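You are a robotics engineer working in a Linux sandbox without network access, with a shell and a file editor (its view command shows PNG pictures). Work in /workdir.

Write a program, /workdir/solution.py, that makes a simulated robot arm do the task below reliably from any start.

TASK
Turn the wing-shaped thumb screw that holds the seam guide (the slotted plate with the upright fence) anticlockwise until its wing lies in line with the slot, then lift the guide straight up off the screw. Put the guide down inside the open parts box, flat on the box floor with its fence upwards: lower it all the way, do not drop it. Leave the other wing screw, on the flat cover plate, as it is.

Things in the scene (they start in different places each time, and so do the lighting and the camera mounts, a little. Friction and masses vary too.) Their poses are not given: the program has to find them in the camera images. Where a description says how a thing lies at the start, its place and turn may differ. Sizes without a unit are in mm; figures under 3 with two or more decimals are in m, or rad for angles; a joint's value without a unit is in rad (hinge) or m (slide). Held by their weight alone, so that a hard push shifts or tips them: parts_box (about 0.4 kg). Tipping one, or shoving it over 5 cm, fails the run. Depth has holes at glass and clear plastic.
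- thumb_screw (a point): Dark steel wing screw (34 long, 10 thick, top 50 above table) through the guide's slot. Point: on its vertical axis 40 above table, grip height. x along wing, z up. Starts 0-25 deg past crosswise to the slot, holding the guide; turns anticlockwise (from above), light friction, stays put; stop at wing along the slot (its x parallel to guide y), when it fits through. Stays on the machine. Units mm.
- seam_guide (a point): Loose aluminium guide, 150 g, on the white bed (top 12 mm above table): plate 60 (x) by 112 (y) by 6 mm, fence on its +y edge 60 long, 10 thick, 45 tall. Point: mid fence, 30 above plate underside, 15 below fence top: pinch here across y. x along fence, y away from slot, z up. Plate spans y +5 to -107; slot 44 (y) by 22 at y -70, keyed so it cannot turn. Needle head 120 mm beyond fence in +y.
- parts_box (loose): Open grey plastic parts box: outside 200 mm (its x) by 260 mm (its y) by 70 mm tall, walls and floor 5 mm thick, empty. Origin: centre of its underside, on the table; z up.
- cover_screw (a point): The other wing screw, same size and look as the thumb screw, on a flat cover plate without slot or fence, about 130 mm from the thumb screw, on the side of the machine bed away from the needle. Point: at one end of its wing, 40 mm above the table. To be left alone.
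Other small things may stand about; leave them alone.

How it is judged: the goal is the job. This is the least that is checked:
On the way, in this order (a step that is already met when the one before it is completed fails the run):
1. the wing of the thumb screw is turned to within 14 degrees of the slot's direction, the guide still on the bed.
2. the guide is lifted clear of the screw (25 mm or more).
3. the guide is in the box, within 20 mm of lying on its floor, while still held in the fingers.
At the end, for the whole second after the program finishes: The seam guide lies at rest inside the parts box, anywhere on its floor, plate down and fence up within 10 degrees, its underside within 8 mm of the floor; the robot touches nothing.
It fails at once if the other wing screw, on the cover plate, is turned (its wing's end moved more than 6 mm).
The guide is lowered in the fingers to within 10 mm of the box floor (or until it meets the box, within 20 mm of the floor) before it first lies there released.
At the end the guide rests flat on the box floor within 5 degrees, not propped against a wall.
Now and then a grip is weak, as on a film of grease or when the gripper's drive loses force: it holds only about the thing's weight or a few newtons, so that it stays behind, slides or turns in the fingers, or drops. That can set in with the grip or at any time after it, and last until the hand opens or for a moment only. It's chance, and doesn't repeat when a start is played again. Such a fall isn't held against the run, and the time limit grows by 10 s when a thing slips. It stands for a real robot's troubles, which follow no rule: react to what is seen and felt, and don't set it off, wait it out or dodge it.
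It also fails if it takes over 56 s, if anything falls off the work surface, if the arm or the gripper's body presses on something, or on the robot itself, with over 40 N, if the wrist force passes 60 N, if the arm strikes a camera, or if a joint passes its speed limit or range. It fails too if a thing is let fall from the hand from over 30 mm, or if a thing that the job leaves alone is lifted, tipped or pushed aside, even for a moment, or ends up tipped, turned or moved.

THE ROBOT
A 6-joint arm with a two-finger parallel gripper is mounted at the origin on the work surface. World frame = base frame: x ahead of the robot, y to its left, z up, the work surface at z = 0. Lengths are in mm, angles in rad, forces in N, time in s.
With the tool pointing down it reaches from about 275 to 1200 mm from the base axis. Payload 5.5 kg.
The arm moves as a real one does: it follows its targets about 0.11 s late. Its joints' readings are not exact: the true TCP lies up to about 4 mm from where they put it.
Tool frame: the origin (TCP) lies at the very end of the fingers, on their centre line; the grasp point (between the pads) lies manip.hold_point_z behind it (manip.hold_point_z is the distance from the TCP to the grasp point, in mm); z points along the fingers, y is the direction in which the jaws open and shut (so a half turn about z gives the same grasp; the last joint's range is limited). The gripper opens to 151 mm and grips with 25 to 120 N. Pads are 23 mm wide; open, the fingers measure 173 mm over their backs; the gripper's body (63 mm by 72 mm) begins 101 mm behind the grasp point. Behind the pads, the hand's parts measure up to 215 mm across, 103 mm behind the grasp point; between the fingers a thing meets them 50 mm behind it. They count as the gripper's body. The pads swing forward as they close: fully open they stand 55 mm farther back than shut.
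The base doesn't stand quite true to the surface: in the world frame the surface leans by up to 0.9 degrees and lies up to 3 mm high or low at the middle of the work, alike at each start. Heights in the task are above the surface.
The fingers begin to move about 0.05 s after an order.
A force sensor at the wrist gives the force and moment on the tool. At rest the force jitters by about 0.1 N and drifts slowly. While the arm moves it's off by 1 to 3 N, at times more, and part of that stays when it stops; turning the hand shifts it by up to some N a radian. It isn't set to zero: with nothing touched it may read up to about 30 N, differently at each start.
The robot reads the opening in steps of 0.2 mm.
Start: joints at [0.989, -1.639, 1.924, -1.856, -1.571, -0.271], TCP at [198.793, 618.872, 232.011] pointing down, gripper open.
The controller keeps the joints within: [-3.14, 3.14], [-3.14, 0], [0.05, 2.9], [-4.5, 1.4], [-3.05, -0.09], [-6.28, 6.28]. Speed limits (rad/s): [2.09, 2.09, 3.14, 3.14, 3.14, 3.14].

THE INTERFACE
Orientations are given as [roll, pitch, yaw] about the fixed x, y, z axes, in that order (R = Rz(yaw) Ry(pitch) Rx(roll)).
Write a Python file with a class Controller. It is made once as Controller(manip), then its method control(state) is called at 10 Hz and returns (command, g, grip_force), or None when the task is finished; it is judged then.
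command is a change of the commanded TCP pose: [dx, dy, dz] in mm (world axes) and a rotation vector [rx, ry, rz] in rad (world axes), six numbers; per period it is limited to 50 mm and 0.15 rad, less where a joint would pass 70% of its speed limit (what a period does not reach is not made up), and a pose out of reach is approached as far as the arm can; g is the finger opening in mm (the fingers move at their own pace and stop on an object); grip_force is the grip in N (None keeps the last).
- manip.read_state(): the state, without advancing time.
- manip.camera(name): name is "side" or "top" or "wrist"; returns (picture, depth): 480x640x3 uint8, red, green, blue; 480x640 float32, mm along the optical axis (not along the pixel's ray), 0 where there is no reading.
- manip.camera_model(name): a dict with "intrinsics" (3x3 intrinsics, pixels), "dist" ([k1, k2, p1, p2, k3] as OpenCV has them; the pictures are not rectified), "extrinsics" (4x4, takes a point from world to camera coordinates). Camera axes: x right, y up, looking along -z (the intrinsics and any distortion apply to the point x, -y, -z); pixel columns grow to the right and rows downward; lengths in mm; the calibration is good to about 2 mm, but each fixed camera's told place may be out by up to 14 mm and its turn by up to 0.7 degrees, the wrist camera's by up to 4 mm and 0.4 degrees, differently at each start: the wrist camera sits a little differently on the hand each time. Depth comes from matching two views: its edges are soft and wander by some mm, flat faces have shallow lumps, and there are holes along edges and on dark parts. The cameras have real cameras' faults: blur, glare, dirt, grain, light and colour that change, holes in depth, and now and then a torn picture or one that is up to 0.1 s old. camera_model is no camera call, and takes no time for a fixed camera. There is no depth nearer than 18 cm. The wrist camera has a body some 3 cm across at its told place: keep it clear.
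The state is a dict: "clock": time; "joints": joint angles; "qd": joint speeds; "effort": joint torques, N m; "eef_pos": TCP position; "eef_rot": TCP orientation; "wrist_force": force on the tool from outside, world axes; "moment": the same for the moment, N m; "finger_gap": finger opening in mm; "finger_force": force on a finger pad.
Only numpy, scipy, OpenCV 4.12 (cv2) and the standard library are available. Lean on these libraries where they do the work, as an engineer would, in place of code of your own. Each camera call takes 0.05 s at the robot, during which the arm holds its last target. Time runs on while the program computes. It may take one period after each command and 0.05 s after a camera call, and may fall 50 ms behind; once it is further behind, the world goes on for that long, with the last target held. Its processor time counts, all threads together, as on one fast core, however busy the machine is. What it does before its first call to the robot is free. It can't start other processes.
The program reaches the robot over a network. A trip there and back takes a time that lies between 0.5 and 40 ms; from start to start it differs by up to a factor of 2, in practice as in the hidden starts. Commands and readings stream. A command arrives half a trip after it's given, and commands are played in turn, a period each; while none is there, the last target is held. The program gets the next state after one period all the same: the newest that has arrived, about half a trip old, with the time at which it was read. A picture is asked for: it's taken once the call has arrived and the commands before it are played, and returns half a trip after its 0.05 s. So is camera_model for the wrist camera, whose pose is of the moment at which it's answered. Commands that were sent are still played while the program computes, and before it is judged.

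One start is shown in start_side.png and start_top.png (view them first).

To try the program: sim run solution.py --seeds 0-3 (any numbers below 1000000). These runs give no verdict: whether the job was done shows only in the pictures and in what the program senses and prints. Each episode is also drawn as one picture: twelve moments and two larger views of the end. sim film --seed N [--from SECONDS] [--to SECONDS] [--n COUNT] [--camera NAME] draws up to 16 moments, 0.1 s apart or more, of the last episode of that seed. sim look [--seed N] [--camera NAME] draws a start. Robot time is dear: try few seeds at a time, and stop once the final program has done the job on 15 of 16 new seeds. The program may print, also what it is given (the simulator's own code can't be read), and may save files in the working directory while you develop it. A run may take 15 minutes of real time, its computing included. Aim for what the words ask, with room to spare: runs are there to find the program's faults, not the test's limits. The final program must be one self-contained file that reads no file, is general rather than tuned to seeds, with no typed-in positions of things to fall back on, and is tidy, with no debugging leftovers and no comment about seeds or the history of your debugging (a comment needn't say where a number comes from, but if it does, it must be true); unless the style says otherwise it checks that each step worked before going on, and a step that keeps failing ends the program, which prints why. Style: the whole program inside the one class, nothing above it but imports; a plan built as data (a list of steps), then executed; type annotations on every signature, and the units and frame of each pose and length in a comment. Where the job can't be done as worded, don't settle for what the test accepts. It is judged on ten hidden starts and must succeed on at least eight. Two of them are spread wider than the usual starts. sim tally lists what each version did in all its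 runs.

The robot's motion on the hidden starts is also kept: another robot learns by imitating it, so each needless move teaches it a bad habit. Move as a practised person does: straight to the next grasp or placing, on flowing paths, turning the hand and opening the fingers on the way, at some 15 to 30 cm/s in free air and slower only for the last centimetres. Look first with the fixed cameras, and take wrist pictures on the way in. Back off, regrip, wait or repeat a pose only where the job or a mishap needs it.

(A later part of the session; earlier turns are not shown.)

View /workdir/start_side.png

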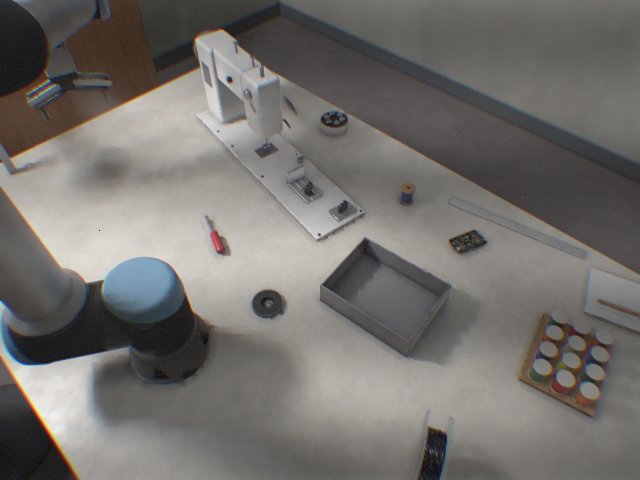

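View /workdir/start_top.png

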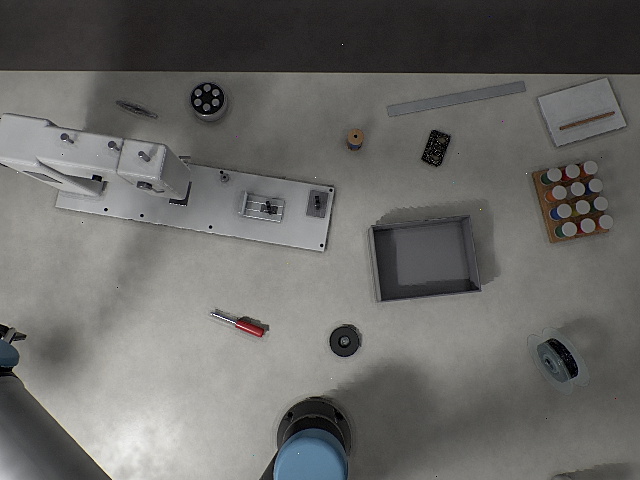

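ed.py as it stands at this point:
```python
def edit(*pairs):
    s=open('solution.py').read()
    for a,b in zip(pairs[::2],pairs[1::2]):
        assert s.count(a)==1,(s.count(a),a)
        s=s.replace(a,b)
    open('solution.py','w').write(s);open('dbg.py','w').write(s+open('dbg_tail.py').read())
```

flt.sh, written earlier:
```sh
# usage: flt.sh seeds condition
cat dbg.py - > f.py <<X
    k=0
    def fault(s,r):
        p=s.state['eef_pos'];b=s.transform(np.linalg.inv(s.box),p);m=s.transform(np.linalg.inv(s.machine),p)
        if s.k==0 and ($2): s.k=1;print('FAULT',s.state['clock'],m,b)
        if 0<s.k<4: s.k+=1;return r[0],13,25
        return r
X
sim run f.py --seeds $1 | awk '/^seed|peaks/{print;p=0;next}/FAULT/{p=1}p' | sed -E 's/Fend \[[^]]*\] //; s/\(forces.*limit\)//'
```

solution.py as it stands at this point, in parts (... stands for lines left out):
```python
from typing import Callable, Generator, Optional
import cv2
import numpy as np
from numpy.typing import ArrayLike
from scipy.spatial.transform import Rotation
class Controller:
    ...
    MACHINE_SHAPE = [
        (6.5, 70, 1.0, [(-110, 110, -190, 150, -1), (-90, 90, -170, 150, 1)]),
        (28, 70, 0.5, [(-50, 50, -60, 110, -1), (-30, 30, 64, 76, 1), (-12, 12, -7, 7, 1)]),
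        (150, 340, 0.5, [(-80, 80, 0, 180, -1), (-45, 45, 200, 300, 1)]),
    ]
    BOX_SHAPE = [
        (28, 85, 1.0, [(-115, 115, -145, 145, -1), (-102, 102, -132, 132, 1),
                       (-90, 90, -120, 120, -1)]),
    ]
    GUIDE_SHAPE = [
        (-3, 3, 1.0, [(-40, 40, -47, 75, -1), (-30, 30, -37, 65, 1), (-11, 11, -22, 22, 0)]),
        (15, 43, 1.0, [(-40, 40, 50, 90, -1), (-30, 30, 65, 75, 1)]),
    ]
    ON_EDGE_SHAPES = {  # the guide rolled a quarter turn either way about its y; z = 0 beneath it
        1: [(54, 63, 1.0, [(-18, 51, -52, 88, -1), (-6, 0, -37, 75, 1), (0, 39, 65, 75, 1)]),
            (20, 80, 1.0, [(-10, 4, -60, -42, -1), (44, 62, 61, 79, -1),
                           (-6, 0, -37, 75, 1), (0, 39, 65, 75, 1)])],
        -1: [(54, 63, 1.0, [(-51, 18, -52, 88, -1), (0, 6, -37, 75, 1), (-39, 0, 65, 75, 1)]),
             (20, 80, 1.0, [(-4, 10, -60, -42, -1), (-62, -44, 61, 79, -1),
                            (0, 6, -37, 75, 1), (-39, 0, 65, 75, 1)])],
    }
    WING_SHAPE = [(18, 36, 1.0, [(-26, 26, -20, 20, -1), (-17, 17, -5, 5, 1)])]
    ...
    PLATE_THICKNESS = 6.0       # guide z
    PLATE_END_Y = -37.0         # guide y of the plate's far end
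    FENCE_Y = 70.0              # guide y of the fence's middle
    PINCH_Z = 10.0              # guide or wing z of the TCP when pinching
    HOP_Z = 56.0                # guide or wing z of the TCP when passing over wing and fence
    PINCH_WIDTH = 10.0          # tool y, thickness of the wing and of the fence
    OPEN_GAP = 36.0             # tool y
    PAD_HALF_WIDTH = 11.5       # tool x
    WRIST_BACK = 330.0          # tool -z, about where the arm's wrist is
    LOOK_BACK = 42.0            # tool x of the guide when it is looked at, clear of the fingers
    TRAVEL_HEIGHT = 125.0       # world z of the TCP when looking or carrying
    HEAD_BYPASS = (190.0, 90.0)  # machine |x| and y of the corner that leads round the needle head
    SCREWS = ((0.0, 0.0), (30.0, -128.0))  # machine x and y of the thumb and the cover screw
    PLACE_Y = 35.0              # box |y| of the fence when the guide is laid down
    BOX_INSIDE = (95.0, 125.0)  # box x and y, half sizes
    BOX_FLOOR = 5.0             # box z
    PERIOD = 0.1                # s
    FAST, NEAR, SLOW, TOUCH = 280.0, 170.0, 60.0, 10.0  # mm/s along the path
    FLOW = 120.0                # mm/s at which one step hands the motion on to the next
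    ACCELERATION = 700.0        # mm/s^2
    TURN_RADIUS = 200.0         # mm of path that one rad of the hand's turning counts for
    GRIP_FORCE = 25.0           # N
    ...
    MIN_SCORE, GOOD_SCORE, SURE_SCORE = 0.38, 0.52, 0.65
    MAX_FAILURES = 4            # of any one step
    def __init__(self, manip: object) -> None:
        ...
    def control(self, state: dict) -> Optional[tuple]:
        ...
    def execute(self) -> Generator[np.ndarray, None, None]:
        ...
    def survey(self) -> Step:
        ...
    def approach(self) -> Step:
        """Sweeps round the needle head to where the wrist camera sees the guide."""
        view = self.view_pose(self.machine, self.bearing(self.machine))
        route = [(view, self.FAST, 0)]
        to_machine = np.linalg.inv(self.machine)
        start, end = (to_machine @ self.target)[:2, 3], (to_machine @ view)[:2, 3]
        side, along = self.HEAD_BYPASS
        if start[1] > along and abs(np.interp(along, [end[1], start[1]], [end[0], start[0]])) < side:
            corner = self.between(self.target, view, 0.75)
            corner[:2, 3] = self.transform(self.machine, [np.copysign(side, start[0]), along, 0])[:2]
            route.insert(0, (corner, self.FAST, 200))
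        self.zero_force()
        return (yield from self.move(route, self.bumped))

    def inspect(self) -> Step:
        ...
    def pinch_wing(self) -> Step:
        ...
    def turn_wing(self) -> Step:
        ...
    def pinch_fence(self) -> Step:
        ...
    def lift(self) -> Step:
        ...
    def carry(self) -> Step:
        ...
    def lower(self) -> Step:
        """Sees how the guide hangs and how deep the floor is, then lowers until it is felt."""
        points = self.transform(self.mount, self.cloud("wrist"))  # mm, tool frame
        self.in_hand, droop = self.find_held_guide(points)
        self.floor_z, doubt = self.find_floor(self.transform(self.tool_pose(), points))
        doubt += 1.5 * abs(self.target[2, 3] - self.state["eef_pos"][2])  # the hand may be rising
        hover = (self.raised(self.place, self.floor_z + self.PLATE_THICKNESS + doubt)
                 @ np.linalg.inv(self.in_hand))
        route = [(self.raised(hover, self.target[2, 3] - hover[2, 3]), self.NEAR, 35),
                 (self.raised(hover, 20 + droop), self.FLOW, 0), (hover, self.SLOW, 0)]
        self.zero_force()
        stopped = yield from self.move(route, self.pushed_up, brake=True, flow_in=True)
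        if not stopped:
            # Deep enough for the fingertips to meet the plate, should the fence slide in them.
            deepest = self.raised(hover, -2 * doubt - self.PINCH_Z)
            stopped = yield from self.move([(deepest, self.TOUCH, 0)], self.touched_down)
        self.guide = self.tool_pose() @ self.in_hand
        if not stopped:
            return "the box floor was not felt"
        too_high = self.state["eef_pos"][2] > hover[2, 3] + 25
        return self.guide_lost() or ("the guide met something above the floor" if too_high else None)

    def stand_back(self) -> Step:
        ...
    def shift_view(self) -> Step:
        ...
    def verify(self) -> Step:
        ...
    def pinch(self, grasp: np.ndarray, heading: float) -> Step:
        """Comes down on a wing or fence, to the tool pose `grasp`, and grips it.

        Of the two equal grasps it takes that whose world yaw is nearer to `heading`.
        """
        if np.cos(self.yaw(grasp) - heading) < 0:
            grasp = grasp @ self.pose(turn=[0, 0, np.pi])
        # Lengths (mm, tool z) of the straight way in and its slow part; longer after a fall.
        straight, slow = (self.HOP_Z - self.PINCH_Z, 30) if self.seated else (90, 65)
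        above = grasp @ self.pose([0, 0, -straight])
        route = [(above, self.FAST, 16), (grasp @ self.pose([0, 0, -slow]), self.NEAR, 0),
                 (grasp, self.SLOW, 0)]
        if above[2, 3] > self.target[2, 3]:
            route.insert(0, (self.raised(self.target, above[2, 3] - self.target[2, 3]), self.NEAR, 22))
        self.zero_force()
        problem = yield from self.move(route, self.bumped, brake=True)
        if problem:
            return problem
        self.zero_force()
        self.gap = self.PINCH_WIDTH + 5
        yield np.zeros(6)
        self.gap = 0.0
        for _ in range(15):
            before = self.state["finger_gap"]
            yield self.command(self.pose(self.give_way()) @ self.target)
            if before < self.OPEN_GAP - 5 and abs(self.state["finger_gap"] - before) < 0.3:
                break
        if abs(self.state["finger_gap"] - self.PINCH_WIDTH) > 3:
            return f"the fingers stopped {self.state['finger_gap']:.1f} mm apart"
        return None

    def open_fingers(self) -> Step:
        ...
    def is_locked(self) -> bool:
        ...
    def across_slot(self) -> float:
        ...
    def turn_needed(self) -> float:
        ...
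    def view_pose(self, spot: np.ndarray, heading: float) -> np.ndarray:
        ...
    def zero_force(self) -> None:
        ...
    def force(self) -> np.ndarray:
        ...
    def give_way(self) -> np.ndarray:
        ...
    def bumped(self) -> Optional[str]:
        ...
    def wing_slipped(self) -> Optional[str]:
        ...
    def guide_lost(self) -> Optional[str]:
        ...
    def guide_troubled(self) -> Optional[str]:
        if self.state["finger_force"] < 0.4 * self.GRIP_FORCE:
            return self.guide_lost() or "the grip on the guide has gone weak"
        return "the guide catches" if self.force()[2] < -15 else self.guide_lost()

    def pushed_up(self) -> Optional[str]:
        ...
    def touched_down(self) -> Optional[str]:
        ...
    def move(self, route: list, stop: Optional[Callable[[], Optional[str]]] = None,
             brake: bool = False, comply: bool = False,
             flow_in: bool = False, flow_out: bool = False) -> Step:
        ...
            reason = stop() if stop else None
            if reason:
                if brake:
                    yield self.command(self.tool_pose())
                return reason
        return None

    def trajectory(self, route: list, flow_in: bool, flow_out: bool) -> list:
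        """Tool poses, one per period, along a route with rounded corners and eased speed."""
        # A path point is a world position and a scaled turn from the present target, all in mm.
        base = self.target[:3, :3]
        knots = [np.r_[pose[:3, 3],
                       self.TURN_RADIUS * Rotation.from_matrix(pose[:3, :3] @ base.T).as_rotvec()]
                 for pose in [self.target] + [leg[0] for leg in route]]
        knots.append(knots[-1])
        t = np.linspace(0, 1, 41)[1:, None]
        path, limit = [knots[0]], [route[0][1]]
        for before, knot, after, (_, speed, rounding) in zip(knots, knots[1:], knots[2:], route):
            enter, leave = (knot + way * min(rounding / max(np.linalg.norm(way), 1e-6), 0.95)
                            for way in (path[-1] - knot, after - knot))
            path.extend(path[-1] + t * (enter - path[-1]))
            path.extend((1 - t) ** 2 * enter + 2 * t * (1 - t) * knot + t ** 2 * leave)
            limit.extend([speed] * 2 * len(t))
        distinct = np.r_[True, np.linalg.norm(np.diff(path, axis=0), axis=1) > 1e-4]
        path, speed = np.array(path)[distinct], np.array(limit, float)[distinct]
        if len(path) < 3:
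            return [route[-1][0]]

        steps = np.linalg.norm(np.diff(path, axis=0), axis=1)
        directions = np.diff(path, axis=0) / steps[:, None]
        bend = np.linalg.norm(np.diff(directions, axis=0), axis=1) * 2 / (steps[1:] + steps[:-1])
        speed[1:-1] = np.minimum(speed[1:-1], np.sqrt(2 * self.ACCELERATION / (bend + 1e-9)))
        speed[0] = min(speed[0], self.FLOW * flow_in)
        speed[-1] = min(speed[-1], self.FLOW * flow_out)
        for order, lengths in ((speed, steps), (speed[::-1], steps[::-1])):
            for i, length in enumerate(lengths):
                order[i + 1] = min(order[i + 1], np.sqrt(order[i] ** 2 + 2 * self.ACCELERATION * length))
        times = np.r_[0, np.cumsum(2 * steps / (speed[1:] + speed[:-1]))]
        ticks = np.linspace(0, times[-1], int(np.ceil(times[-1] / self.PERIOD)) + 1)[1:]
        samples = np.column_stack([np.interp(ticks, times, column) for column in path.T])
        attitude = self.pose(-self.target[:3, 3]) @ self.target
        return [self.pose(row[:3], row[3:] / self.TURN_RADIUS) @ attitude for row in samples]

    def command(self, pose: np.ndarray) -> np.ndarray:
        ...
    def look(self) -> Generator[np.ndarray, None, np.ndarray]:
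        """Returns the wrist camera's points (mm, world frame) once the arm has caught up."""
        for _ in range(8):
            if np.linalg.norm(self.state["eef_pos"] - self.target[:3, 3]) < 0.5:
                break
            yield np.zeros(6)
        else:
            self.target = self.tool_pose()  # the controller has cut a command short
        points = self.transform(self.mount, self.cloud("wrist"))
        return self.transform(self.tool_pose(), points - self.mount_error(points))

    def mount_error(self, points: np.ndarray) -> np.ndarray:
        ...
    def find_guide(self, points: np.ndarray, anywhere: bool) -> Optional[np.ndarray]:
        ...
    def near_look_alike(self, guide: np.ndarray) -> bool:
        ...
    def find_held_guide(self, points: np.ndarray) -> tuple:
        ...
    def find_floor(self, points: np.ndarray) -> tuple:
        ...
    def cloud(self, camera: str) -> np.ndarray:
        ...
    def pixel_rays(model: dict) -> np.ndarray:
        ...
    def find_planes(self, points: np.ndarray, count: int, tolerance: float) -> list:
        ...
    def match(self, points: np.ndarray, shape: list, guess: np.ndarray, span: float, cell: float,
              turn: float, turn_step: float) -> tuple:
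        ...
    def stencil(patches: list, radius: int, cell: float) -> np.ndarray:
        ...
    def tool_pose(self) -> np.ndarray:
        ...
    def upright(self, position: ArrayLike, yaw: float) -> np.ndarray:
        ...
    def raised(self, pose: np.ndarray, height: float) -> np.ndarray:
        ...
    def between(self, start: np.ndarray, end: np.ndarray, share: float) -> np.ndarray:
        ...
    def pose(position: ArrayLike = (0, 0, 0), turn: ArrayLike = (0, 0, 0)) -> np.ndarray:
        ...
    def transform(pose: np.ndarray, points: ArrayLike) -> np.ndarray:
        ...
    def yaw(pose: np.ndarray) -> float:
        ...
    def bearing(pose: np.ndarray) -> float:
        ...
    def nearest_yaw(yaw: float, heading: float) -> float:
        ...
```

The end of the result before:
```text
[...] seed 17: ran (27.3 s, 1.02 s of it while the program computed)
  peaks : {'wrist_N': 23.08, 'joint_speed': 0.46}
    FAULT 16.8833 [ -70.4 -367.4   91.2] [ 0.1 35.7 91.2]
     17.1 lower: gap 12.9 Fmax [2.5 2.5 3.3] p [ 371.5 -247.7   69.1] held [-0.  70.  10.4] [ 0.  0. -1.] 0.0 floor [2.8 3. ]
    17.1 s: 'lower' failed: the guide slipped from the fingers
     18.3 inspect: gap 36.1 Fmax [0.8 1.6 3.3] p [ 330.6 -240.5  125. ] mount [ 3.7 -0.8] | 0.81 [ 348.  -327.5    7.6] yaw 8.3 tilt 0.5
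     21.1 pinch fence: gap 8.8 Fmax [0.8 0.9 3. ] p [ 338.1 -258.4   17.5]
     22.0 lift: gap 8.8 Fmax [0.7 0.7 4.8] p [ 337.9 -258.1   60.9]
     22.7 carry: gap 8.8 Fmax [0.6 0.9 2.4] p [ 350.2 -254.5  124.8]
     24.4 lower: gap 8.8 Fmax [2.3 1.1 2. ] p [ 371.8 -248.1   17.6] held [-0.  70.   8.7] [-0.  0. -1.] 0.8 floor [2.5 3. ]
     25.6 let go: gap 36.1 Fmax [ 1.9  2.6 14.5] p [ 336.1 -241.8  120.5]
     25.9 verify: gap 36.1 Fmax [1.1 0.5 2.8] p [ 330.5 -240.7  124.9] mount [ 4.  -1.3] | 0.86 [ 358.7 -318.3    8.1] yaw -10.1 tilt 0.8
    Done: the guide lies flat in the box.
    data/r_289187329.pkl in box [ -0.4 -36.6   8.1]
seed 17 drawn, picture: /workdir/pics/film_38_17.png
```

```bash
cd /workdir; python3 - <<'E'
from ed import edit
edit('''        for _ in range(8):
            if np.linalg.norm(self.state["eef_pos"] - self.target[:3, 3]) < 0.5:
                break
            yield np.zeros(6)
        else:
            self.target = self.tool_pose()  # the controller has cut a command short
''','''        yield from self.settle()
''',
'''    def trajectory(''','''    def settle(self) -> Generator[np.ndarray, None, None]:
        """Lets the arm catch up with its target."""
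        for _ in range(8):
            if np.linalg.norm(self.state["eef_pos"] - self.target[:3, 3]) < 0.5:
                return
            yield np.zeros(6)
        self.target = self.tool_pose()  # the controller has cut a command short

    def trajectory(''',
'''        self.zero_force()
        problem = yield from self.move(route, self.bumped, brake=True)
''','''        if grasp[2, 2] > -0.9:
            # Leaning the hand swings the whole arm, and may meet its limits: do that first, gently.
            self.zero_force()
            problem = yield from self.move([(self.raised(above, 20), self.NEAR, 0)], self.bumped)
            if problem:
                return problem
            yield from self.settle()
            route = route[-3:]
        self.zero_force()
        problem = yield from self.move(route, self.bumped, brake=True)
''')
s=open('solution.py').read()
a=s.index('        route = [(above, self.FAST, 16)');b=s.index('        if grasp[2, 2] > -0.9');c=s.index('            route = route[-3:]\n')
open('solution.py','w').write(s[:a]+s[b:c]+s[a:b]+s[c:].replace('            route = route[-3:]\n',''));edit()
import glob,pickle
for f in glob.glob('data/r_*'):
    L=pickle.load(open(f,'rb'))[0]
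    w=[(c[:5],round(s['clock'],1),round(s['finger_force'],1)) for c,s,_,_ in L if c in('lift','carry','lower','turn wing','rec') and 7<s['finger_gap']<10.5 and s['finger_force']<18]
    if len(w)>1:print(f,w[:8])
E
sed -n 130,330p solution.py; awk 'length>105' solution.py
```

```bash
cd /workdir; bash flt.sh 13 "s.cur=='carry' and m[1]<40"
```

```text
data/r_406795187.pkl [('turn ', 6.5, 2.3), ('lift', 10.2, 0.1)]
data/r_285582053.pkl [('turn ', 7.1, 3.3), ('lift', 10.2, 7.0), ('lift', 10.3, 6.4), ('lift', 10.4, 5.9), ('lift', 10.5, 5.4), ('lift', 10.6, 6.2), ('lift', 10.7, 6.7)]
data/r_956711230.pkl [('turn ', 7.0, 1.2), ('lower', 13.9, 15.9), ('lower', 14.0, 14.2), ('lower', 14.1, 14.2), ('lower', 14.2, 14.2), ('lower', 14.3, 14.2)]
data/r_393221110.pkl [('lift', 15.8, 4.2), ('lift', 15.9, 3.7), ('rec', 16.0, 3.8)]
data/r_973154405.pkl [('lift', 9.6, 10.8), ('lift', 9.7, 5.5), ('lift', 9.8, 5.1), ('rec', 9.9, 5.4), ('carry', 16.0, 0.0)]
data/r_259701559.pkl [('turn ', 5.8, 3.2), ('turn ', 11.7, 4.2)]
data/r_289187329.pkl [('lift', 9.8, 11.7), ('lift', 9.9, 10.8), ('lift', 10.0, 10.0), ('lift', 10.1, 9.2), ('lift', 10.2, 9.6), ('lift', 10.3, 11.0), ('rec', 10.4, 12.1)]
        names = [step["name"] for step in self.plan]
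        failures = dict.fromkeys(names, 0)
        index = 0
        while index < len(self.plan):
            step, name = self.plan[index], names[index]
            index += 1
            if "when" in step and not step["when"]():
                continue
            problem = yield from step["do"]()
            if problem is None:
                continue
            failures[name] += 1
            print(f"{self.state['clock']:.1f} s: '{name}' failed: {problem}")
            if failures[name] == self.MAX_FAILURES:
                print(f"Giving up: '{name}' keeps failing: {problem}")
                return
            if "retry held" in step and not self.guide_lost():
                index = names.index(step["retry held"])
                continue
            if "recover" in step:
                yield from step["recover"]()
            index = names.index(step["retry"])
        print("Done: the guide lies flat in the box.")

    # ------------------------------------------------------------------ steps

    def survey(self) -> Step:
        """Finds machine and box with the top camera, or failing that with the side camera."""
        for camera in ("top", "side"):
            model = self.manip.camera_model(camera)
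            self.rays[camera] = self.pixel_rays(model)
            points = self.transform(np.linalg.inv(model["extrinsics"]), self.cloud(camera))
            points = points[(points[:, 2] > -50) & (np.hypot(*points[:, :2].T) < 1100)]
            planes = self.find_planes(points[points[:, 2] < 50], 1, 6.0)
            if not planes:
                continue
            found = []
            for shape, turn in ((self.MACHINE_SHAPE, np.pi), (self.BOX_SHAPE, np.pi / 2)):
                _, rough = self.match(points[::2], shape, planes[0], 700, 10, turn, 0.1)
                found.append(self.match(points, shape, rough, 24, 4, 0.09, 0.018))
            if all(score > self.MIN_SCORE for score, _ in found):
                # The world's z = 0 is nearer to the table than a fixed camera's view of it.
                self.machine, self.box = (self.pose([*pose[:2, 3], 0], [0, 0, self.yaw(pose)])
                                          for _, pose in found)
                self.guide = self.machine
                return None
        yield np.zeros(6)
        return "the fixed cameras do not show both the machine and the box"

    def approach(self) -> Step:
        """Sweeps round the needle head to where the wrist camera sees the guide."""
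        view = self.view_pose(self.machine, self.bearing(self.machine))
        route = [(view, self.FAST, 0)]
        to_machine = np.linalg.inv(self.machine)
        start, end = (to_machine @ self.target)[:2, 3], (to_machine @ view)[:2, 3]
        side, along = self.HEAD_BYPASS
        if start[1] > along and abs(np.interp(along, [end[1], start[1]], [end[0], start[0]])) < side:
            corner = self.between(self.target, view, 0.75)
            corner[:2, 3] = self.transform(self.machine, [np.copysign(side, start[0]), along, 0])[:2]
            route.insert(0, (corner, self.FAST, 200))
        self.zero_force()
        return (yield from self.move(route, self.bumped))

    def inspect(self) -> Step:
        """Measures the guide and, while the guide sits under it, the wing."""
        points = yield from self.look()
        guide = self.find_guide(points, anywhere=False) if self.seated else None
        if guide is None and self.moved:
            guide = self.find_guide(points, anywhere=True)
        if guide is None:
            return "the wrist camera does not show the guide, fence up or on its edge"
        self.guide = guide
        self.seated = not self.moved or np.linalg.norm(guide[:3, 3] - self.wing[:3, 3]) < 10
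        self.locked = False
        if self.seated:
            score, wing = self.match(points, self.WING_SHAPE, guide, 9, 1, np.pi / 2, 0.04)
            if score < self.MIN_SCORE:
                return "the wrist camera does not show the wing"
            self.wing = wing
            self.locked = abs(self.turn_needed()) > np.radians(8)
        return None

    def pinch_wing(self) -> Step:
        grasp = self.wing @ self.pose([0, 0, self.PINCH_Z], [np.pi, 0, 0])
        return (yield from self.pinch(grasp, self.yaw(self.target) + np.pi / 4))

    def turn_wing(self) -> Step:
        """Turns the wing into line with the slot, giving way to side loads, and lets it go."""
        end = self.target @ self.pose(turn=[0, 0, -self.turn_needed()])
        problem = yield from self.move([(end, self.FAST, 0)], self.wing_slipped, comply=True)
        yield np.zeros(6)
        if problem:
            return problem
        # The wing is parallel to the pads only if they are no farther apart than it is thick.
        if abs(self.state["finger_gap"] - self.PINCH_WIDTH + 1) > 2.5:
            return "the wing does not lie flat between the pads"
        self.locked = False
        return (yield from self.open_fingers())

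    def pinch_fence(self) -> Step:
        """Grips the fence from above or, if the guide stands on its edge, over its upper corner."""
        grasp = self.guide @ self.pose([0, self.FENCE_Y, self.PINCH_Z], [np.pi, 0, 0])
        if self.guide[2, 2] < 0.5:
            up = np.sign(self.guide[2, 0])
            grasp = grasp @ self.pose([10 * up, 0, -7], [0, -up * np.pi / 4, 0])
            wrist = self.transform(np.linalg.inv(self.machine) @ grasp, [0, 0, -self.WRIST_BACK])
            if abs(wrist[0]) < self.HEAD_BYPASS[0] and wrist[1] > self.HEAD_BYPASS[1]:
                return "the needle head leaves no room to right the fallen guide"
        # The camera faces away from the robot's base, which keeps the last joint mid-range.
        problem = yield from self.pinch(grasp, self.bearing(grasp))
        self.in_hand = np.linalg.inv(self.target) @ self.guide
        return problem

    def lift(self) -> Step:
        """Lifts the guide straight up, clear of the wing; sets it back if it catches or slides."""
        self.moved = True
        off_centre = self.guide[:3, 1] @ (self.wing - self.guide)[:3, 3]  # mm, guide y
        if self.seated and abs(off_centre) > 4:
            centred = self.pose(off_centre * self.guide[:3, 1]) @ self.target
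            yield from self.move([(centred, self.SLOW / 2, 0)], self.bumped)
        start = self.target
        route = [(self.raised(start, 10), self.SLOW / 2, 0), (self.raised(start, 58), self.FLOW, 0)]
        problem = yield from self.move(route, self.guide_troubled, comply=True, flow_out=True)
        if problem and not self.guide_lost():
            yield from self.move([(start, self.SLOW / 2, 0)], self.pushed_up)
        return problem

    def carry(self) -> Step:
        """Carries the guide over the rim, levelling it, to just short of its place in the box."""
        self.seated = False
        # Of the two ways the guide can lie along the box, it takes the one with less turning.
        yaw = self.nearest_yaw(self.yaw(self.box), self.across_slot())
        self.place = (self.pose(self.box[:3, 3], [0, 0, yaw])
                      @ self.pose([0, self.PLACE_Y - self.FENCE_Y, 0]))
        over = self.raised(self.place, self.TRAVEL_HEIGHT - self.PINCH_Z) @ np.linalg.inv(self.in_hand)
        top = self.raised(self.target, max(over[2, 3] - self.target[2, 3], 10))
        way_back = (top - over)[:3, 3] * [1, 1, 0]
        short = self.pose(way_back * 35 / max(np.linalg.norm(way_back), 70)) @ over
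        problem = yield from self.move([(top, self.NEAR, 40), (short, self.FAST, 0)],
                                       self.guide_lost, flow_in=True, flow_out=True)
        self.guide = self.tool_pose() @ self.in_hand
        return problem

    def lower(self) -> Step:
        """Sees how the guide hangs and how deep the floor is, then lowers until it is felt."""
        points = self.transform(self.mount, self.cloud("wrist"))  # mm, tool frame
        self.in_hand, droop = self.find_held_guide(points)
        self.floor_z, doubt = self.find_floor(self.transform(self.tool_pose(), points))
        doubt += 1.5 * abs(self.target[2, 3] - self.state["eef_pos"][2])  # the hand may be rising
        hover = (self.raised(self.place, self.floor_z + self.PLATE_THICKNESS + doubt)
                 @ np.linalg.inv(self.in_hand))
        route = [(self.raised(hover, self.target[2, 3] - hover[2, 3]), self.NEAR, 35),
                 (self.raised(hover, 20 + droop), self.FLOW, 0), (hover, self.SLOW, 0)]
        self.zero_force()
        stopped = yield from self.move(route, self.pushed_up, brake=True, flow_in=True)
        if not stopped:
            # Deep enough for the fingertips to meet the plate, should the fence slide in them.
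            deepest = self.raised(hover, -2 * doubt - self.PINCH_Z)
            stopped = yield from self.move([(deepest, self.TOUCH, 0)], self.touched_down)
        self.guide = self.tool_pose() @ self.in_hand
        if not stopped:
            return "the box floor was not felt"
        too_high = self.state["eef_pos"][2] > hover[2, 3] + 25
        return self.guide_lost() or ("the guide met something above the floor" if too_high else None)

    def stand_back(self) -> Step:
        """Opens the fingers and withdraws to where the wrist camera sees the guide."""
        problem = yield from self.open_fingers()
        if problem:
            return problem
        heading = self.bearing(self.guide) if self.locked else self.yaw(self.target)
        view = self.view_pose(self.target, heading)
        rise = min(view[2, 3] - self.target[2, 3], 75)
        if rise > 20:
            route = [(self.target @ self.pose([0, 0, -rise]), self.NEAR, 30), (view, self.NEAR, 0)]
        else:  # a guide that fell from this high needs a wider view
            route = [(view @ self.pose([-25, 0, -45]), self.FAST, 0)]
        return (yield from self.move(route))

    def shift_view(self) -> Step:
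        """Moves up and back, for a wider view with the glare in another place."""
        return (yield from self.move([(self.target @ self.pose([-20, 0, -30]), self.NEAR, 0)]))

    def verify(self) -> Step:
        """Checks that the guide lies flat on the box floor."""
        for _ in range(self.MAX_FAILURES):
            guide = self.find_guide((yield from self.look()), anywhere=False)
            if guide is not None:
                self.guide = guide
                flat = guide[2, 2] > np.cos(np.radians(4))
                down = abs(guide[2, 3] - self.PLATE_THICKNESS - self.floor_z) < 10
                return None if flat and down else "the guide does not lie flat on the box floor"
            yield from self.shift_view()
        return "the guide is not where it was laid down"

    # ------------------------------------------------------------------ handling

    def pinch(self, grasp: np.ndarray, heading: float) -> Step:
        """Comes down on a wing or fence, to the tool pose `grasp`, and grips it.

        Of the two equal grasps it takes that whose world yaw is nearer to `heading`.
                score += cv2.matchTemplate(seen, cv2.warpAffine(stencil, spin, stencil.shape), cv2.TM_CCORR)
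```

```text
seed 13: ran (22.5 s, 0.79 s of it while the program computed)
  peaks : {'wrist_N': 12.68, 'joint_speed': 0.44}
    FAULT 10.65 [-13.1  32.9 121.6] [-39.8 666.4 121.6]
     10.8 carry: gap 11.5 Fmax [1.4 1.6 1.7] p [583.5 338.4 124.4]
    10.8 s: 'carry' failed: the guide slipped from the fingers
     12.1 inspect: gap 36.1 Fmax [0.6 0.8 1.2] p [514.2 318.5 170. ] mount [1.5 1.5] | 0.81 [551.3 228.2  24.8] yaw 18.7 tilt 3.3
     14.8 pinch fence: gap 8.8 Fmax [1.  1.6 2.6] p [528.9 295.   31.4]
     15.7 lift: gap 8.8 Fmax [1.2 0.6 2.9] p [528.5 294.9  74.7]
     18.0 carry: gap 8.8 Fmax [1.9 1.8 2.5] p [ 521.1 -216.3  124.9]
     19.7 lower: gap 8.8 Fmax [1.  2.4 1.5] p [ 520.1 -274.4   16.2] held [ 0.  70.   9.1] [ 0.  0. -1.] 0.3 floor [0. 3.]
     20.9 let go: gap 36.1 Fmax [2.2 2.3 9.7] p [ 484.5 -268.6  120.4]
     21.1 verify: gap 36.1 Fmax [0.7 2.  2.5] p [ 478.9 -267.6  125. ] mount [1.8 1.6] | 0.86 [ 509.1 -344.5    5.5] yaw -9.0 tilt 0.6
    Done: the guide lies flat in the box.
    data/r_72802330.pkl in box [  0.9 -35.9   5.5]
seed 13 drawn, picture: /workdir/pics/film_39_13.png
```

```bash
cd /workdir; python3 - <<'E'
from ed import edit
edit('''                score += cv2.matchTemplate(seen, cv2.warpAffine(stencil, spin, stencil.shape), cv2.TM_CCORR)
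''','''                turned = cv2.warpAffine(stencil, spin, stencil.shape)
                score += cv2.matchTemplate(seen, turned, cv2.TM_CCORR)
''','0.4 * self.GRIP_FORCE','0.55 * self.GRIP_FORCE',
'return (yield from self.move(route, self.bumped))','return (yield from self.move(route, self.bumped, brake=True))')
E
bash flt.sh 15 "s.cur=='carry' and m[1]<-70"
```

```text
seed 15: ran (42.13 s, 3.64 s of it while the program computed)
  peaks : {'wrist_N': 14.51, 'joint_speed': 0.7}
    FAULT 11.5417 [  6.  -81.4 124.9] [ 45.8 301.5 124.9]
     11.6 carry: gap 11.2 Fmax [0.5 2.2 2.1] p [548.   33.5 124.8]
    11.6 s: 'carry' failed: the guide slipped from the fingers
     12.9 inspect: gap 36.1 Fmax [1.  0.5 1.8] p [475.7   4.1 170. ] mount [ 1.9 -4.6] | 0.42 [532.3 -79.7   0.9] yaw -20.6 tilt 1.0 | 0.48 [499.2 -38.5  10.4] yaw 166.0 tilt 2.0 | 0.53 [488.2 -81.3  12.3] yaw -13.9 tilt 1.9
     18.0 pinch fence: gap 0.0 Fmax [2.2 2.3 5.5] p [453.7 -27.2  84.1]
    18.0 s: 'pinch fence' failed: the fingers stopped 0.0 mm apart
     20.6 inspect: gap 36.1 Fmax [1.1 0.4 0.8] p [432.7 -11.7 152.8] mount [ 1.6 -4.8] | 0.46 [552.  -85.6   0.1] yaw -9.7 tilt 0.8 | 0.42 [ 429.8 -126.6   12. ] yaw -87.1 tilt 1.0 | 0.56 [489.  -81.5  12.6] yaw -12.8 tilt 1.0
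     25.6 pinch fence: gap 0.0 Fmax [1.3 1.2 2.1] p [454.4 -26.6  84.7]
    25.6 s: 'pinch fence' failed: the fingers stopped 0.0 mm apart
     28.2 inspect: gap 36.1 Fmax [1.6 0.7 0.6] p [433.8 -11.7 154.2] mount [ 1.5 -4.6] | 0.43 [532.6 -79.6   0.5] yaw -20.7 tilt 1.1 | 0.43 [ 403.  -158.3    6.2] yaw -179.3 tilt 2.1 | 0.54 [489.  -80.4   9.1] yaw -13.4 tilt 2.1
     33.2 pinch fence: gap 0.0 Fmax [1.6 1.4 1.6] p [455.1 -26.2  83.1]
    33.2 s: 'pinch fence' failed: the fingers stopped 0.0 mm apart
     35.8 inspect: gap 36.1 Fmax [2.  0.4 0.8] p [435.9 -11.  154.9] mount [ 2.  -4.4] | 0.40 [531.5 -63.1   0.6] yaw 172.9 tilt 0.6 | 0.35 [ 400.4 -158.9    2.1] yaw -177.5 tilt 0.7 | 0.58 [488.6 -80.8  12.2] yaw -13.1 tilt 1.2
     40.8 pinch fence: gap 0.0 Fmax [1.4 1.6 4. ] p [454.2 -26.3  85. ]
    40.8 s: 'pinch fence' failed: the fingers stopped 0.0 mm apart
    Giving up: 'pinch fence' keeps failing: the fingers stopped 0.0 mm apart
    data/r_572467708.pkl in box [-19.3 160.4  42.2]
seed 15 drawn, picture: /workdir/pics/film_40_15.png
```

```bash
cd /workdir; python3 - <<'E'
import pickle,numpy as np
np.set_printoptions(suppress=True,precision=2,linewidth=200)
for c,s,T,F in pickle.load(open('data/r_572467708.pkl','rb'))[0][::2]:
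    if 13.5<s['clock']<18.1:print(round(s['clock'],1),s['joints'],s['qd'],(T[:3,3]-s['eef_pos']).round())
E
```

```text
14.0 [-0.37 -1.95  2.27 -1.91 -1.57 -0.27] [-0.06 -0.2   0.18 -0.21  0.06 -0.02] [-7. -0. -5.]
14.2 [-0.4  -2.03  2.35 -1.99 -1.54 -0.28] [-0.21 -0.62  0.55 -0.57  0.19 -0.06] [-11.  -0.  -7.]
14.4 [-0.45 -2.17  2.47 -2.11 -1.5  -0.3 ] [-0.31 -0.74  0.61 -0.56  0.27 -0.1 ] [-11.  -0.  -7.]
14.6 [-0.52 -2.33  2.59 -2.21 -1.43 -0.32] [-0.45 -0.88  0.6  -0.38  0.38 -0.18] [-10.  -0.  -7.]
14.8 [-0.64 -2.54  2.71 -2.24 -1.34 -0.38] [-0.76 -1.26  0.54  0.2   0.61 -0.39] [-9. -1. -7.]
15.0 [-0.83 -2.82  2.78 -2.1  -1.2  -0.49] [-1.05 -1.46  0.17  1.27  0.74 -0.74] [-4. -1. -6.]
15.2 [-1.04 -3.08  2.79 -1.81 -1.06 -0.65] [-0.71 -0.8  -0.04  1.02  0.42 -0.59] [ 0. -1. -4.]
15.4 [-1.08 -3.12  2.78 -1.75 -1.04 -0.69] [-0.02 -0.02 -0.    0.04  0.01 -0.02] [ 0. -0. -4.]
15.6 [-1.08 -3.12  2.78 -1.74 -1.04 -0.69] [ 0.  0.  0.  0.  0. -0.] [ 0. -1. -3.]
15.8 [-1.08 -3.12  2.78 -1.74 -1.04 -0.69] [-0. -0. -0. -0.  0.  0.] [ 0. -1. -3.]
16.0 [-1.08 -3.13  2.78 -1.74 -1.04 -0.69] [-0.01 -0.05  0.02  0.02  0.02 -0.  ] [  0.  -0. -12.]
16.2 [-1.05 -3.14  2.81 -1.79 -1.04 -0.65] [ 0.34 -0.02  0.33 -0.66 -0.1   0.44] [ 10.  -4. -29.]
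16.4 [-0.98 -3.08  2.89 -1.98 -1.07 -0.56] [ 0.19  0.36  0.22 -0.67 -0.06  0.19] [  9.  -3. -15.]
16.6 [-1.02 -3.11  2.9  -1.95 -1.04 -0.6 ] [-0.32 -0.26  0.01  0.41  0.2  -0.3 ] [ 13.   0. -16.]
16.8 [-1.07 -3.14  2.9  -1.89 -1.01 -0.65] [-0.18 -0.03  0.01  0.15  0.12 -0.2 ] [ 20.   3. -19.]
17.0 [-1.1  -3.14  2.9  -1.87 -0.99 -0.69] [-0.16  0.    0.    0.12  0.1  -0.18] [ 26.   6. -23.]
17.2 [-1.13 -3.14  2.9  -1.84 -0.97 -0.73] [-0.16 -0.    0.    0.13  0.09 -0.18] [ 32.   9. -29.]
17.4 [-1.17 -3.14  2.9  -1.82 -0.95 -0.76] [-0.15 -0.    0.    0.13  0.09 -0.18] [ 36.  12. -32.]
17.6 [-1.19 -3.14  2.9  -1.79 -0.94 -0.79] [-0.06 -0.    0.    0.05  0.03 -0.08] [ 35.  16. -30.]
17.8 [-1.19 -3.14  2.9  -1.79 -0.93 -0.8 ] [-0.  0.  0.  0.  0. -0.] [ 35.  17. -29.]
18.0 [-1.19 -3.14  2.9  -1.79 -0.93 -0.8 ] [-0.  0.  0. -0. -0.  0.] [ 35.  17. -29.]
```

```bash
cd /workdir; python3 - <<'E'
from ed import edit
edit('''            wrist = self.transform(np.linalg.inv(self.machine) @ grasp, [0, 0, -self.WRIST_BACK])
            if abs(wrist[0]) < self.HEAD_BYPASS[0] and wrist[1] > self.HEAD_BYPASS[1]:
''','''            wrist = self.transform(grasp, [0, 0, -self.WRIST_BACK])  # mm, world frame
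            if np.hypot(*wrist[:2]) < self.WRIST_MIN_REACH:
                return "the fallen guide is too near the robot's base to be righted"
            x, y, _ = self.transform(np.linalg.inv(self.machine), wrist)  # mm, machine frame
            if abs(x) < self.HEAD_BYPASS[0] and y > self.HEAD_BYPASS[1]:
''','''    LOOK_BACK =''','''    WRIST_MIN_REACH = 360.0     # world xy, from the base axis to the wrist of a leaning hand
    LOOK_BACK =''')
E
sim run solution.py --seeds 100-115 | grep -v printed | sed -E 's/\(forces.*limit\)//' | tee o2.txt | grep -v drawn
python3 - <<'E'
import cv2,numpy as np,re
F=re.findall(r'/workdir/pics/\S+',open('/workdir/o2.txt').read());print(len(F))
I=[cv2.resize(cv2.imread(f)[675:],(660,248),interpolation=cv2.INTER_AREA) for f in F];I+=[I[0]*0]*(-len(I)%3)
cv2.imwrite('/workdir/pics/a.png',np.vstack([np.hstack(I[i:i+3]) for i in range(0,len(I),3)]))
E
```

View /workdir/pics/a.png

```text
seed 100: ran (17.39 s, 0.47 s of it while the program computed)
  peaks : {'wrist_N': 11.43, 'joint_speed': 0.45}
    Done: the guide lies flat in the box.
seed 101: ran (17.21 s, 0.45 s of it while the program computed)
  peaks : {'wrist_N': 31.93, 'joint_speed': 0.45}
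    Done: the guide lies flat in the box.
seed 102: ran (16.68 s, 0.48 s of it while the program computed)
  peaks : {'wrist_N': 24.7, 'joint_speed': 0.46}
    Done: the guide lies flat in the box.
seed 103: ran (16.87 s, 0.42 s of it while the program computed)
  peaks : {'wrist_N': 22.91, 'joint_speed': 0.45}
    Done: the guide lies flat in the box.
seed 104: ran (17.09 s, 0.36 s of it while the program computed)
  peaks : {'wrist_N': 18.28, 'joint_speed': 0.45}
    Done: the guide lies flat in the box.
seed 105: ran (16.86 s, 0.41 s of it while the program computed)
  peaks : {'wrist_N': 21.34, 'joint_speed': 0.45}
    Done: the guide lies flat in the box.
seed 106: ran (16.82 s, 0.37 s of it while the program computed)
  peaks : {'wrist_N': 13.7, 'joint_speed': 0.45}
    Done: the guide lies flat in the box.
seed 107: ran (17.28 s, 0.41 s of it while the program computed)
  peaks : {'wrist_N': 24.73, 'joint_speed': 0.46}
    Done: the guide lies flat in the box.
seed 108: ran (17.39 s, 0.37 s of it while the program computed)
  peaks : {'wrist_N': 16.06, 'joint_speed': 0.44}
    Done: the guide lies flat in the box.
seed 109: ran (17.2 s, 0.35 s of it while the program computed)
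  peaks : {'wrist_N': 24.48, 'joint_speed': 0.44}
    Done: the guide lies flat in the box.
seed 110: ran (17.62 s, 0.39 s of it while the program computed)
  peaks : {'wrist_N': 12.65, 'joint_speed': 0.45}
    Done: the guide lies flat in the box.
seed 111: ran (17.77 s, 0.42 s of it while the program computed)
  peaks : {'wrist_N': 19.38, 'joint_speed': 0.45}
    Done: the guide lies flat in the box.
seed 112: ran (17.04 s, 0.35 s of it while the program computed)
  peaks : {'wrist_N': 16.38, 'joint_speed': 0.45}
    Done: the guide lies flat in the box.
seed 113: ran (17.53 s, 0.36 s of it while the program computed)
  peaks : {'wrist_N': 15.54, 'joint_speed': 0.45}
    Done: the guide lies flat in the box.
seed 114: ran (17.64 s, 0.42 s of it while the program computed)
  peaks : {'wrist_N': 19.01, 'joint_speed': 0.49}
    Done: the guide lies flat in the box.
seed 115: ran (17.42 s, 0.4 s of it while the program computed)
  peaks : {'wrist_N': 24.64, 'joint_speed': 0.45}
    Done: the guide lies flat in the box.
16 run
16
```

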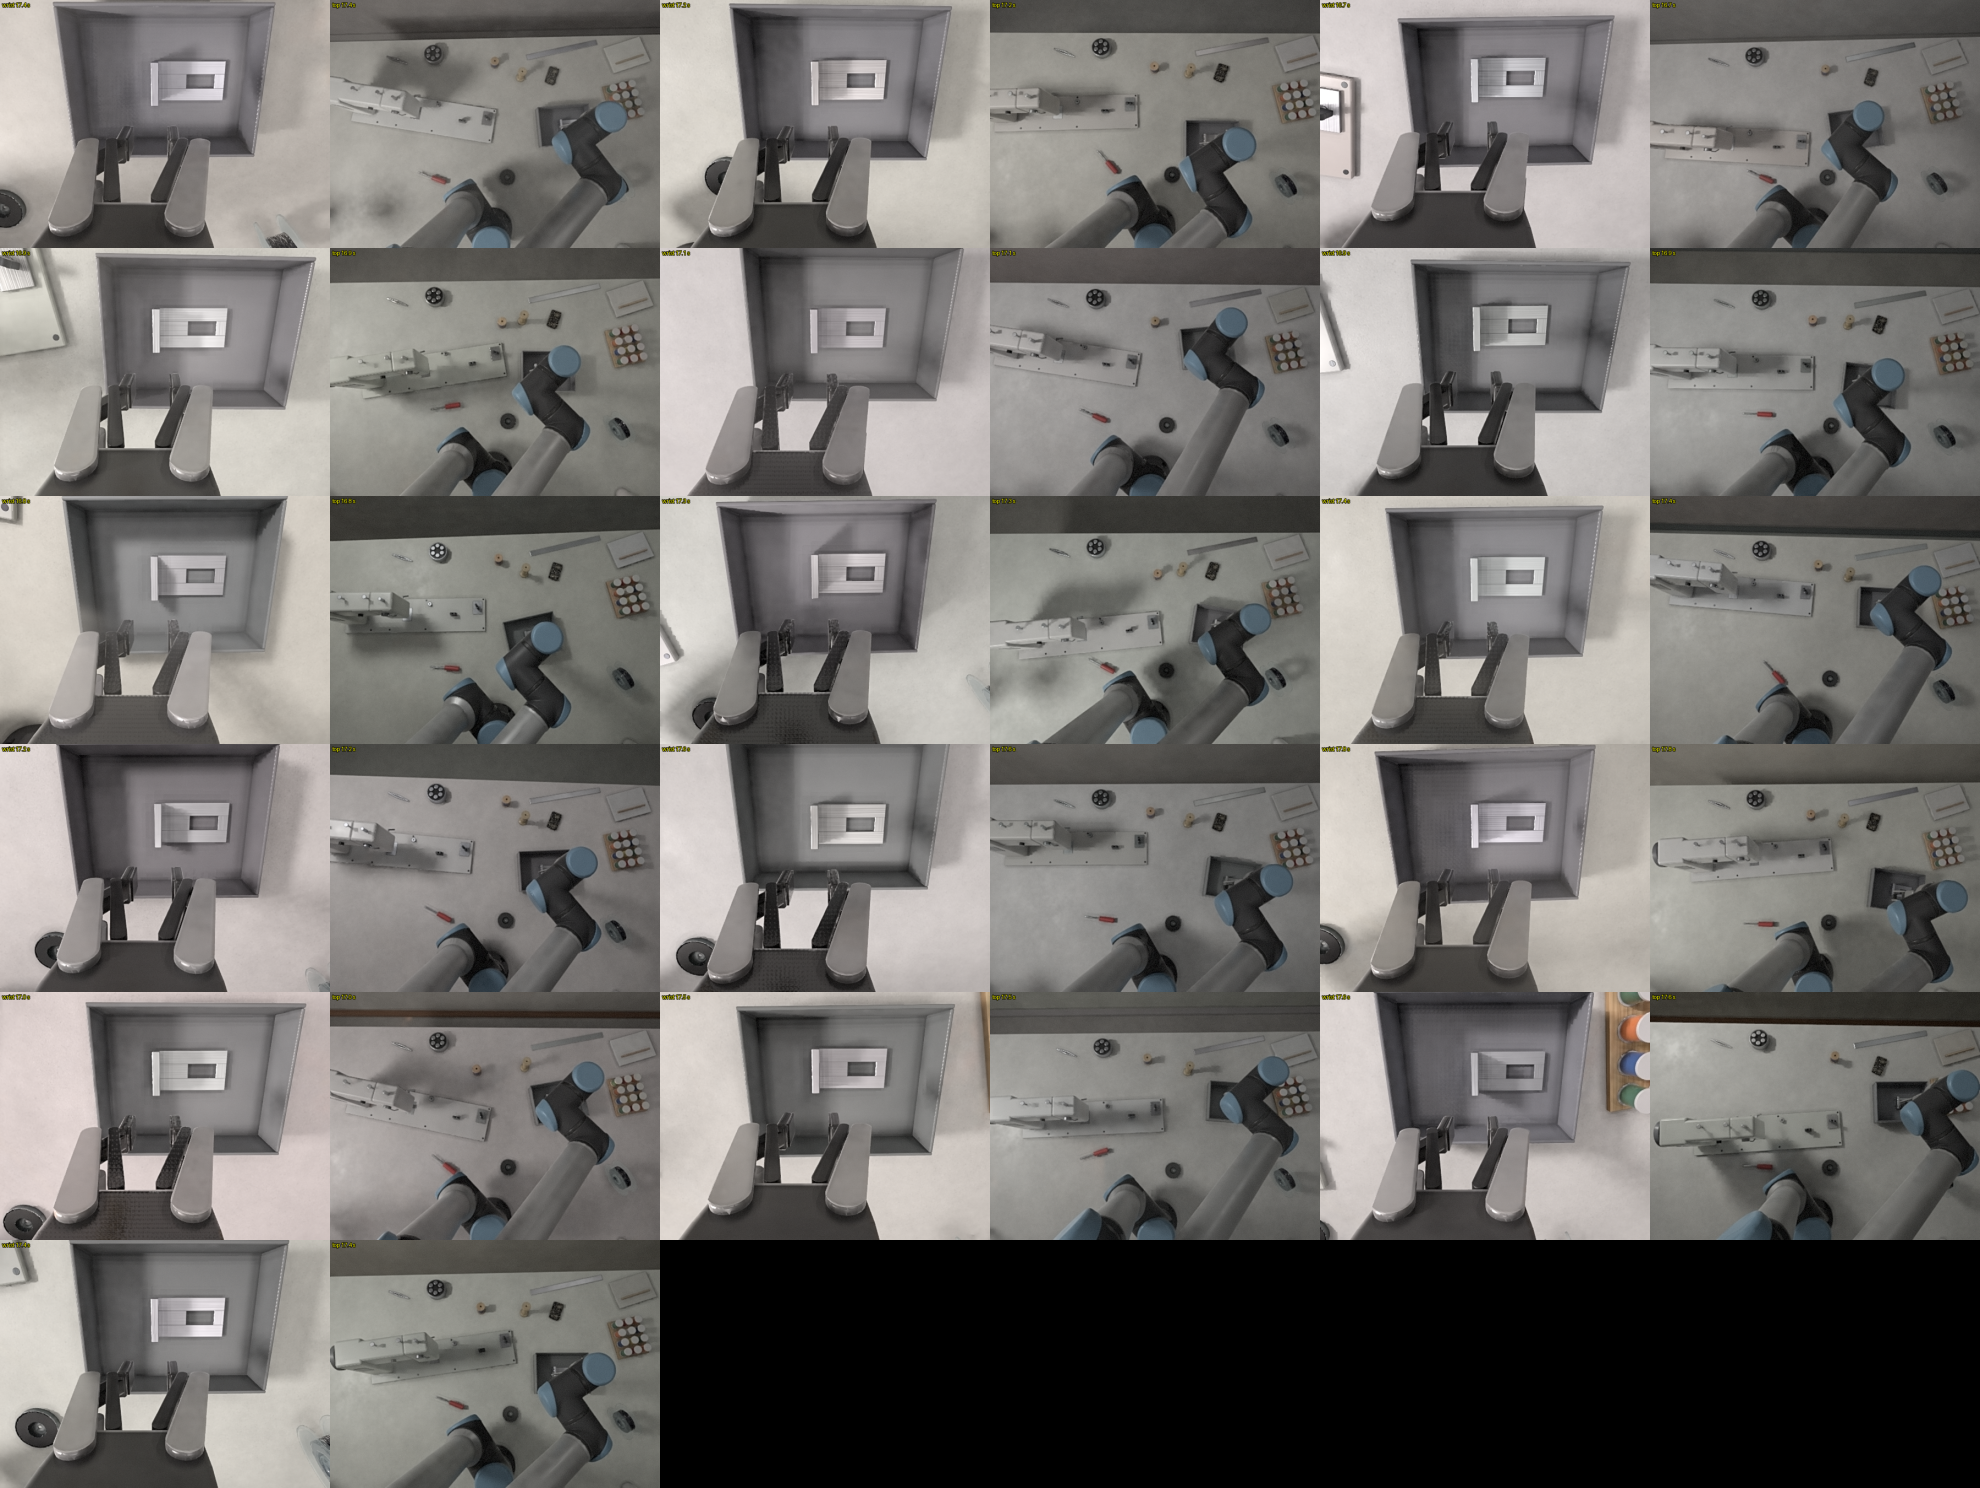

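```bash
cd /workdir; sim tally; python3 - <<'E'
import cv2,numpy as np,re,ast
F=re.findall(r'/workdir/pics/\S+',open('o2.txt').read())
cv2.imwrite('pics/a.png',np.hstack([cv2.resize(cv2.imread(F[i])[845:955,780:930],None,fx=5,fy=5,interpolation=cv2.INTER_CUBIC) for i in(0,7)]))
t=ast.parse(open('solution.py').read());print([type(n).__name__ for n in t.body])
print('unannotated',[n.name for n in ast.walk(t) if isinstance(n,ast.FunctionDef) and (n.returns is None or any(a.annotation is None and a.arg!='self' for a in n.args.args))])
E
grep -niE "seed|pickle|open\(|debug" solution.py
```

View /workdir/pics/a.png

```text
versions 1-8: 29 runs
version 9, f.py: 1 runs, on seeds 13; peak wrist force 16 N, highest fall 41 mm, largest shift of a thing to be left alone 0 mm
version 10, f.py: 1 runs, on seeds 14; peak wrist force 19 N, highest fall 7 mm, largest shift of a thing to be left alone 0 mm
version 11, f.py: 1 runs, on seeds 15; peak wrist force 12 N, highest fall 40 mm, largest shift of a thing to be left alone 0 mm
version 12, f.py: 1 runs, on seeds 7; peak wrist force 22 N, highest fall 82 mm, largest shift of a thing to be left alone 0 mm
version 13, f.py: 1 runs, on seeds 16; peak wrist force 18 N, highest fall 69 mm, largest shift of a thing to be left alone 0 mm
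version 14, f.py: 1 runs, on seeds 17; peak wrist force 65 N, highest fall 30 mm, largest shift of a thing to be left alone 0 mm
version 15, f.py: 1 runs, on seeds 18; peak wrist force 21 N, highest fall 0 mm, largest shift of a thing to be left alone 0 mm
version 16, f.py: 1 runs, on seeds 15; peak wrist force 14 N, highest fall 38 mm, largest shift of a thing to be left alone 0 mm
version 17, f.py: 1 runs, on seeds 17; peak wrist force 23 N, highest fall 47 mm, largest shift of a thing to be left alone 0 mm
version 18, f.py: 1 runs, on seeds 13; peak wrist force 13 N, highest fall 41 mm, largest shift of a thing to be left alone 0 mm
version 19, f.py: 1 runs, on seeds 15; peak wrist force 14 N, highest fall 40 mm, largest shift of a thing to be left alone 0 mm
version 20, solution.py as it stands: 16 runs, on seeds 100-115; peak wrist force 32 N, highest fall 0 mm, largest shift of a thing to be left alone 0 mm
['ImportFrom', 'Import', 'Import', 'ImportFrom', 'ImportFrom', 'ClassDef']
unannotated []
```

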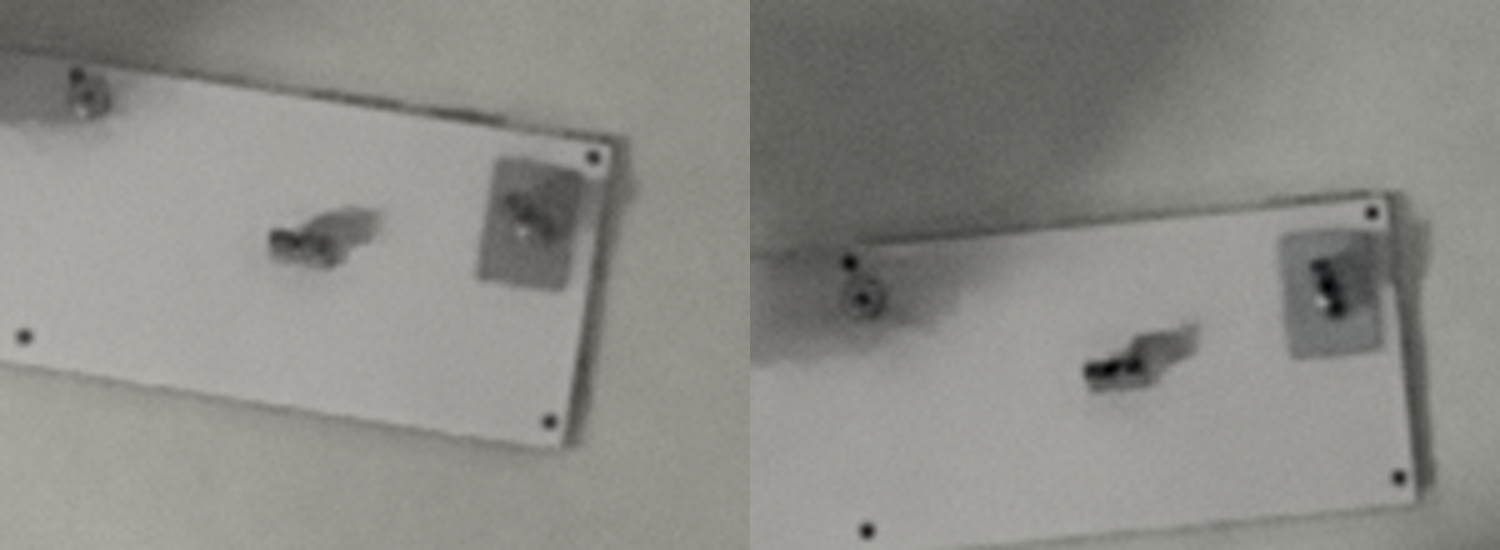

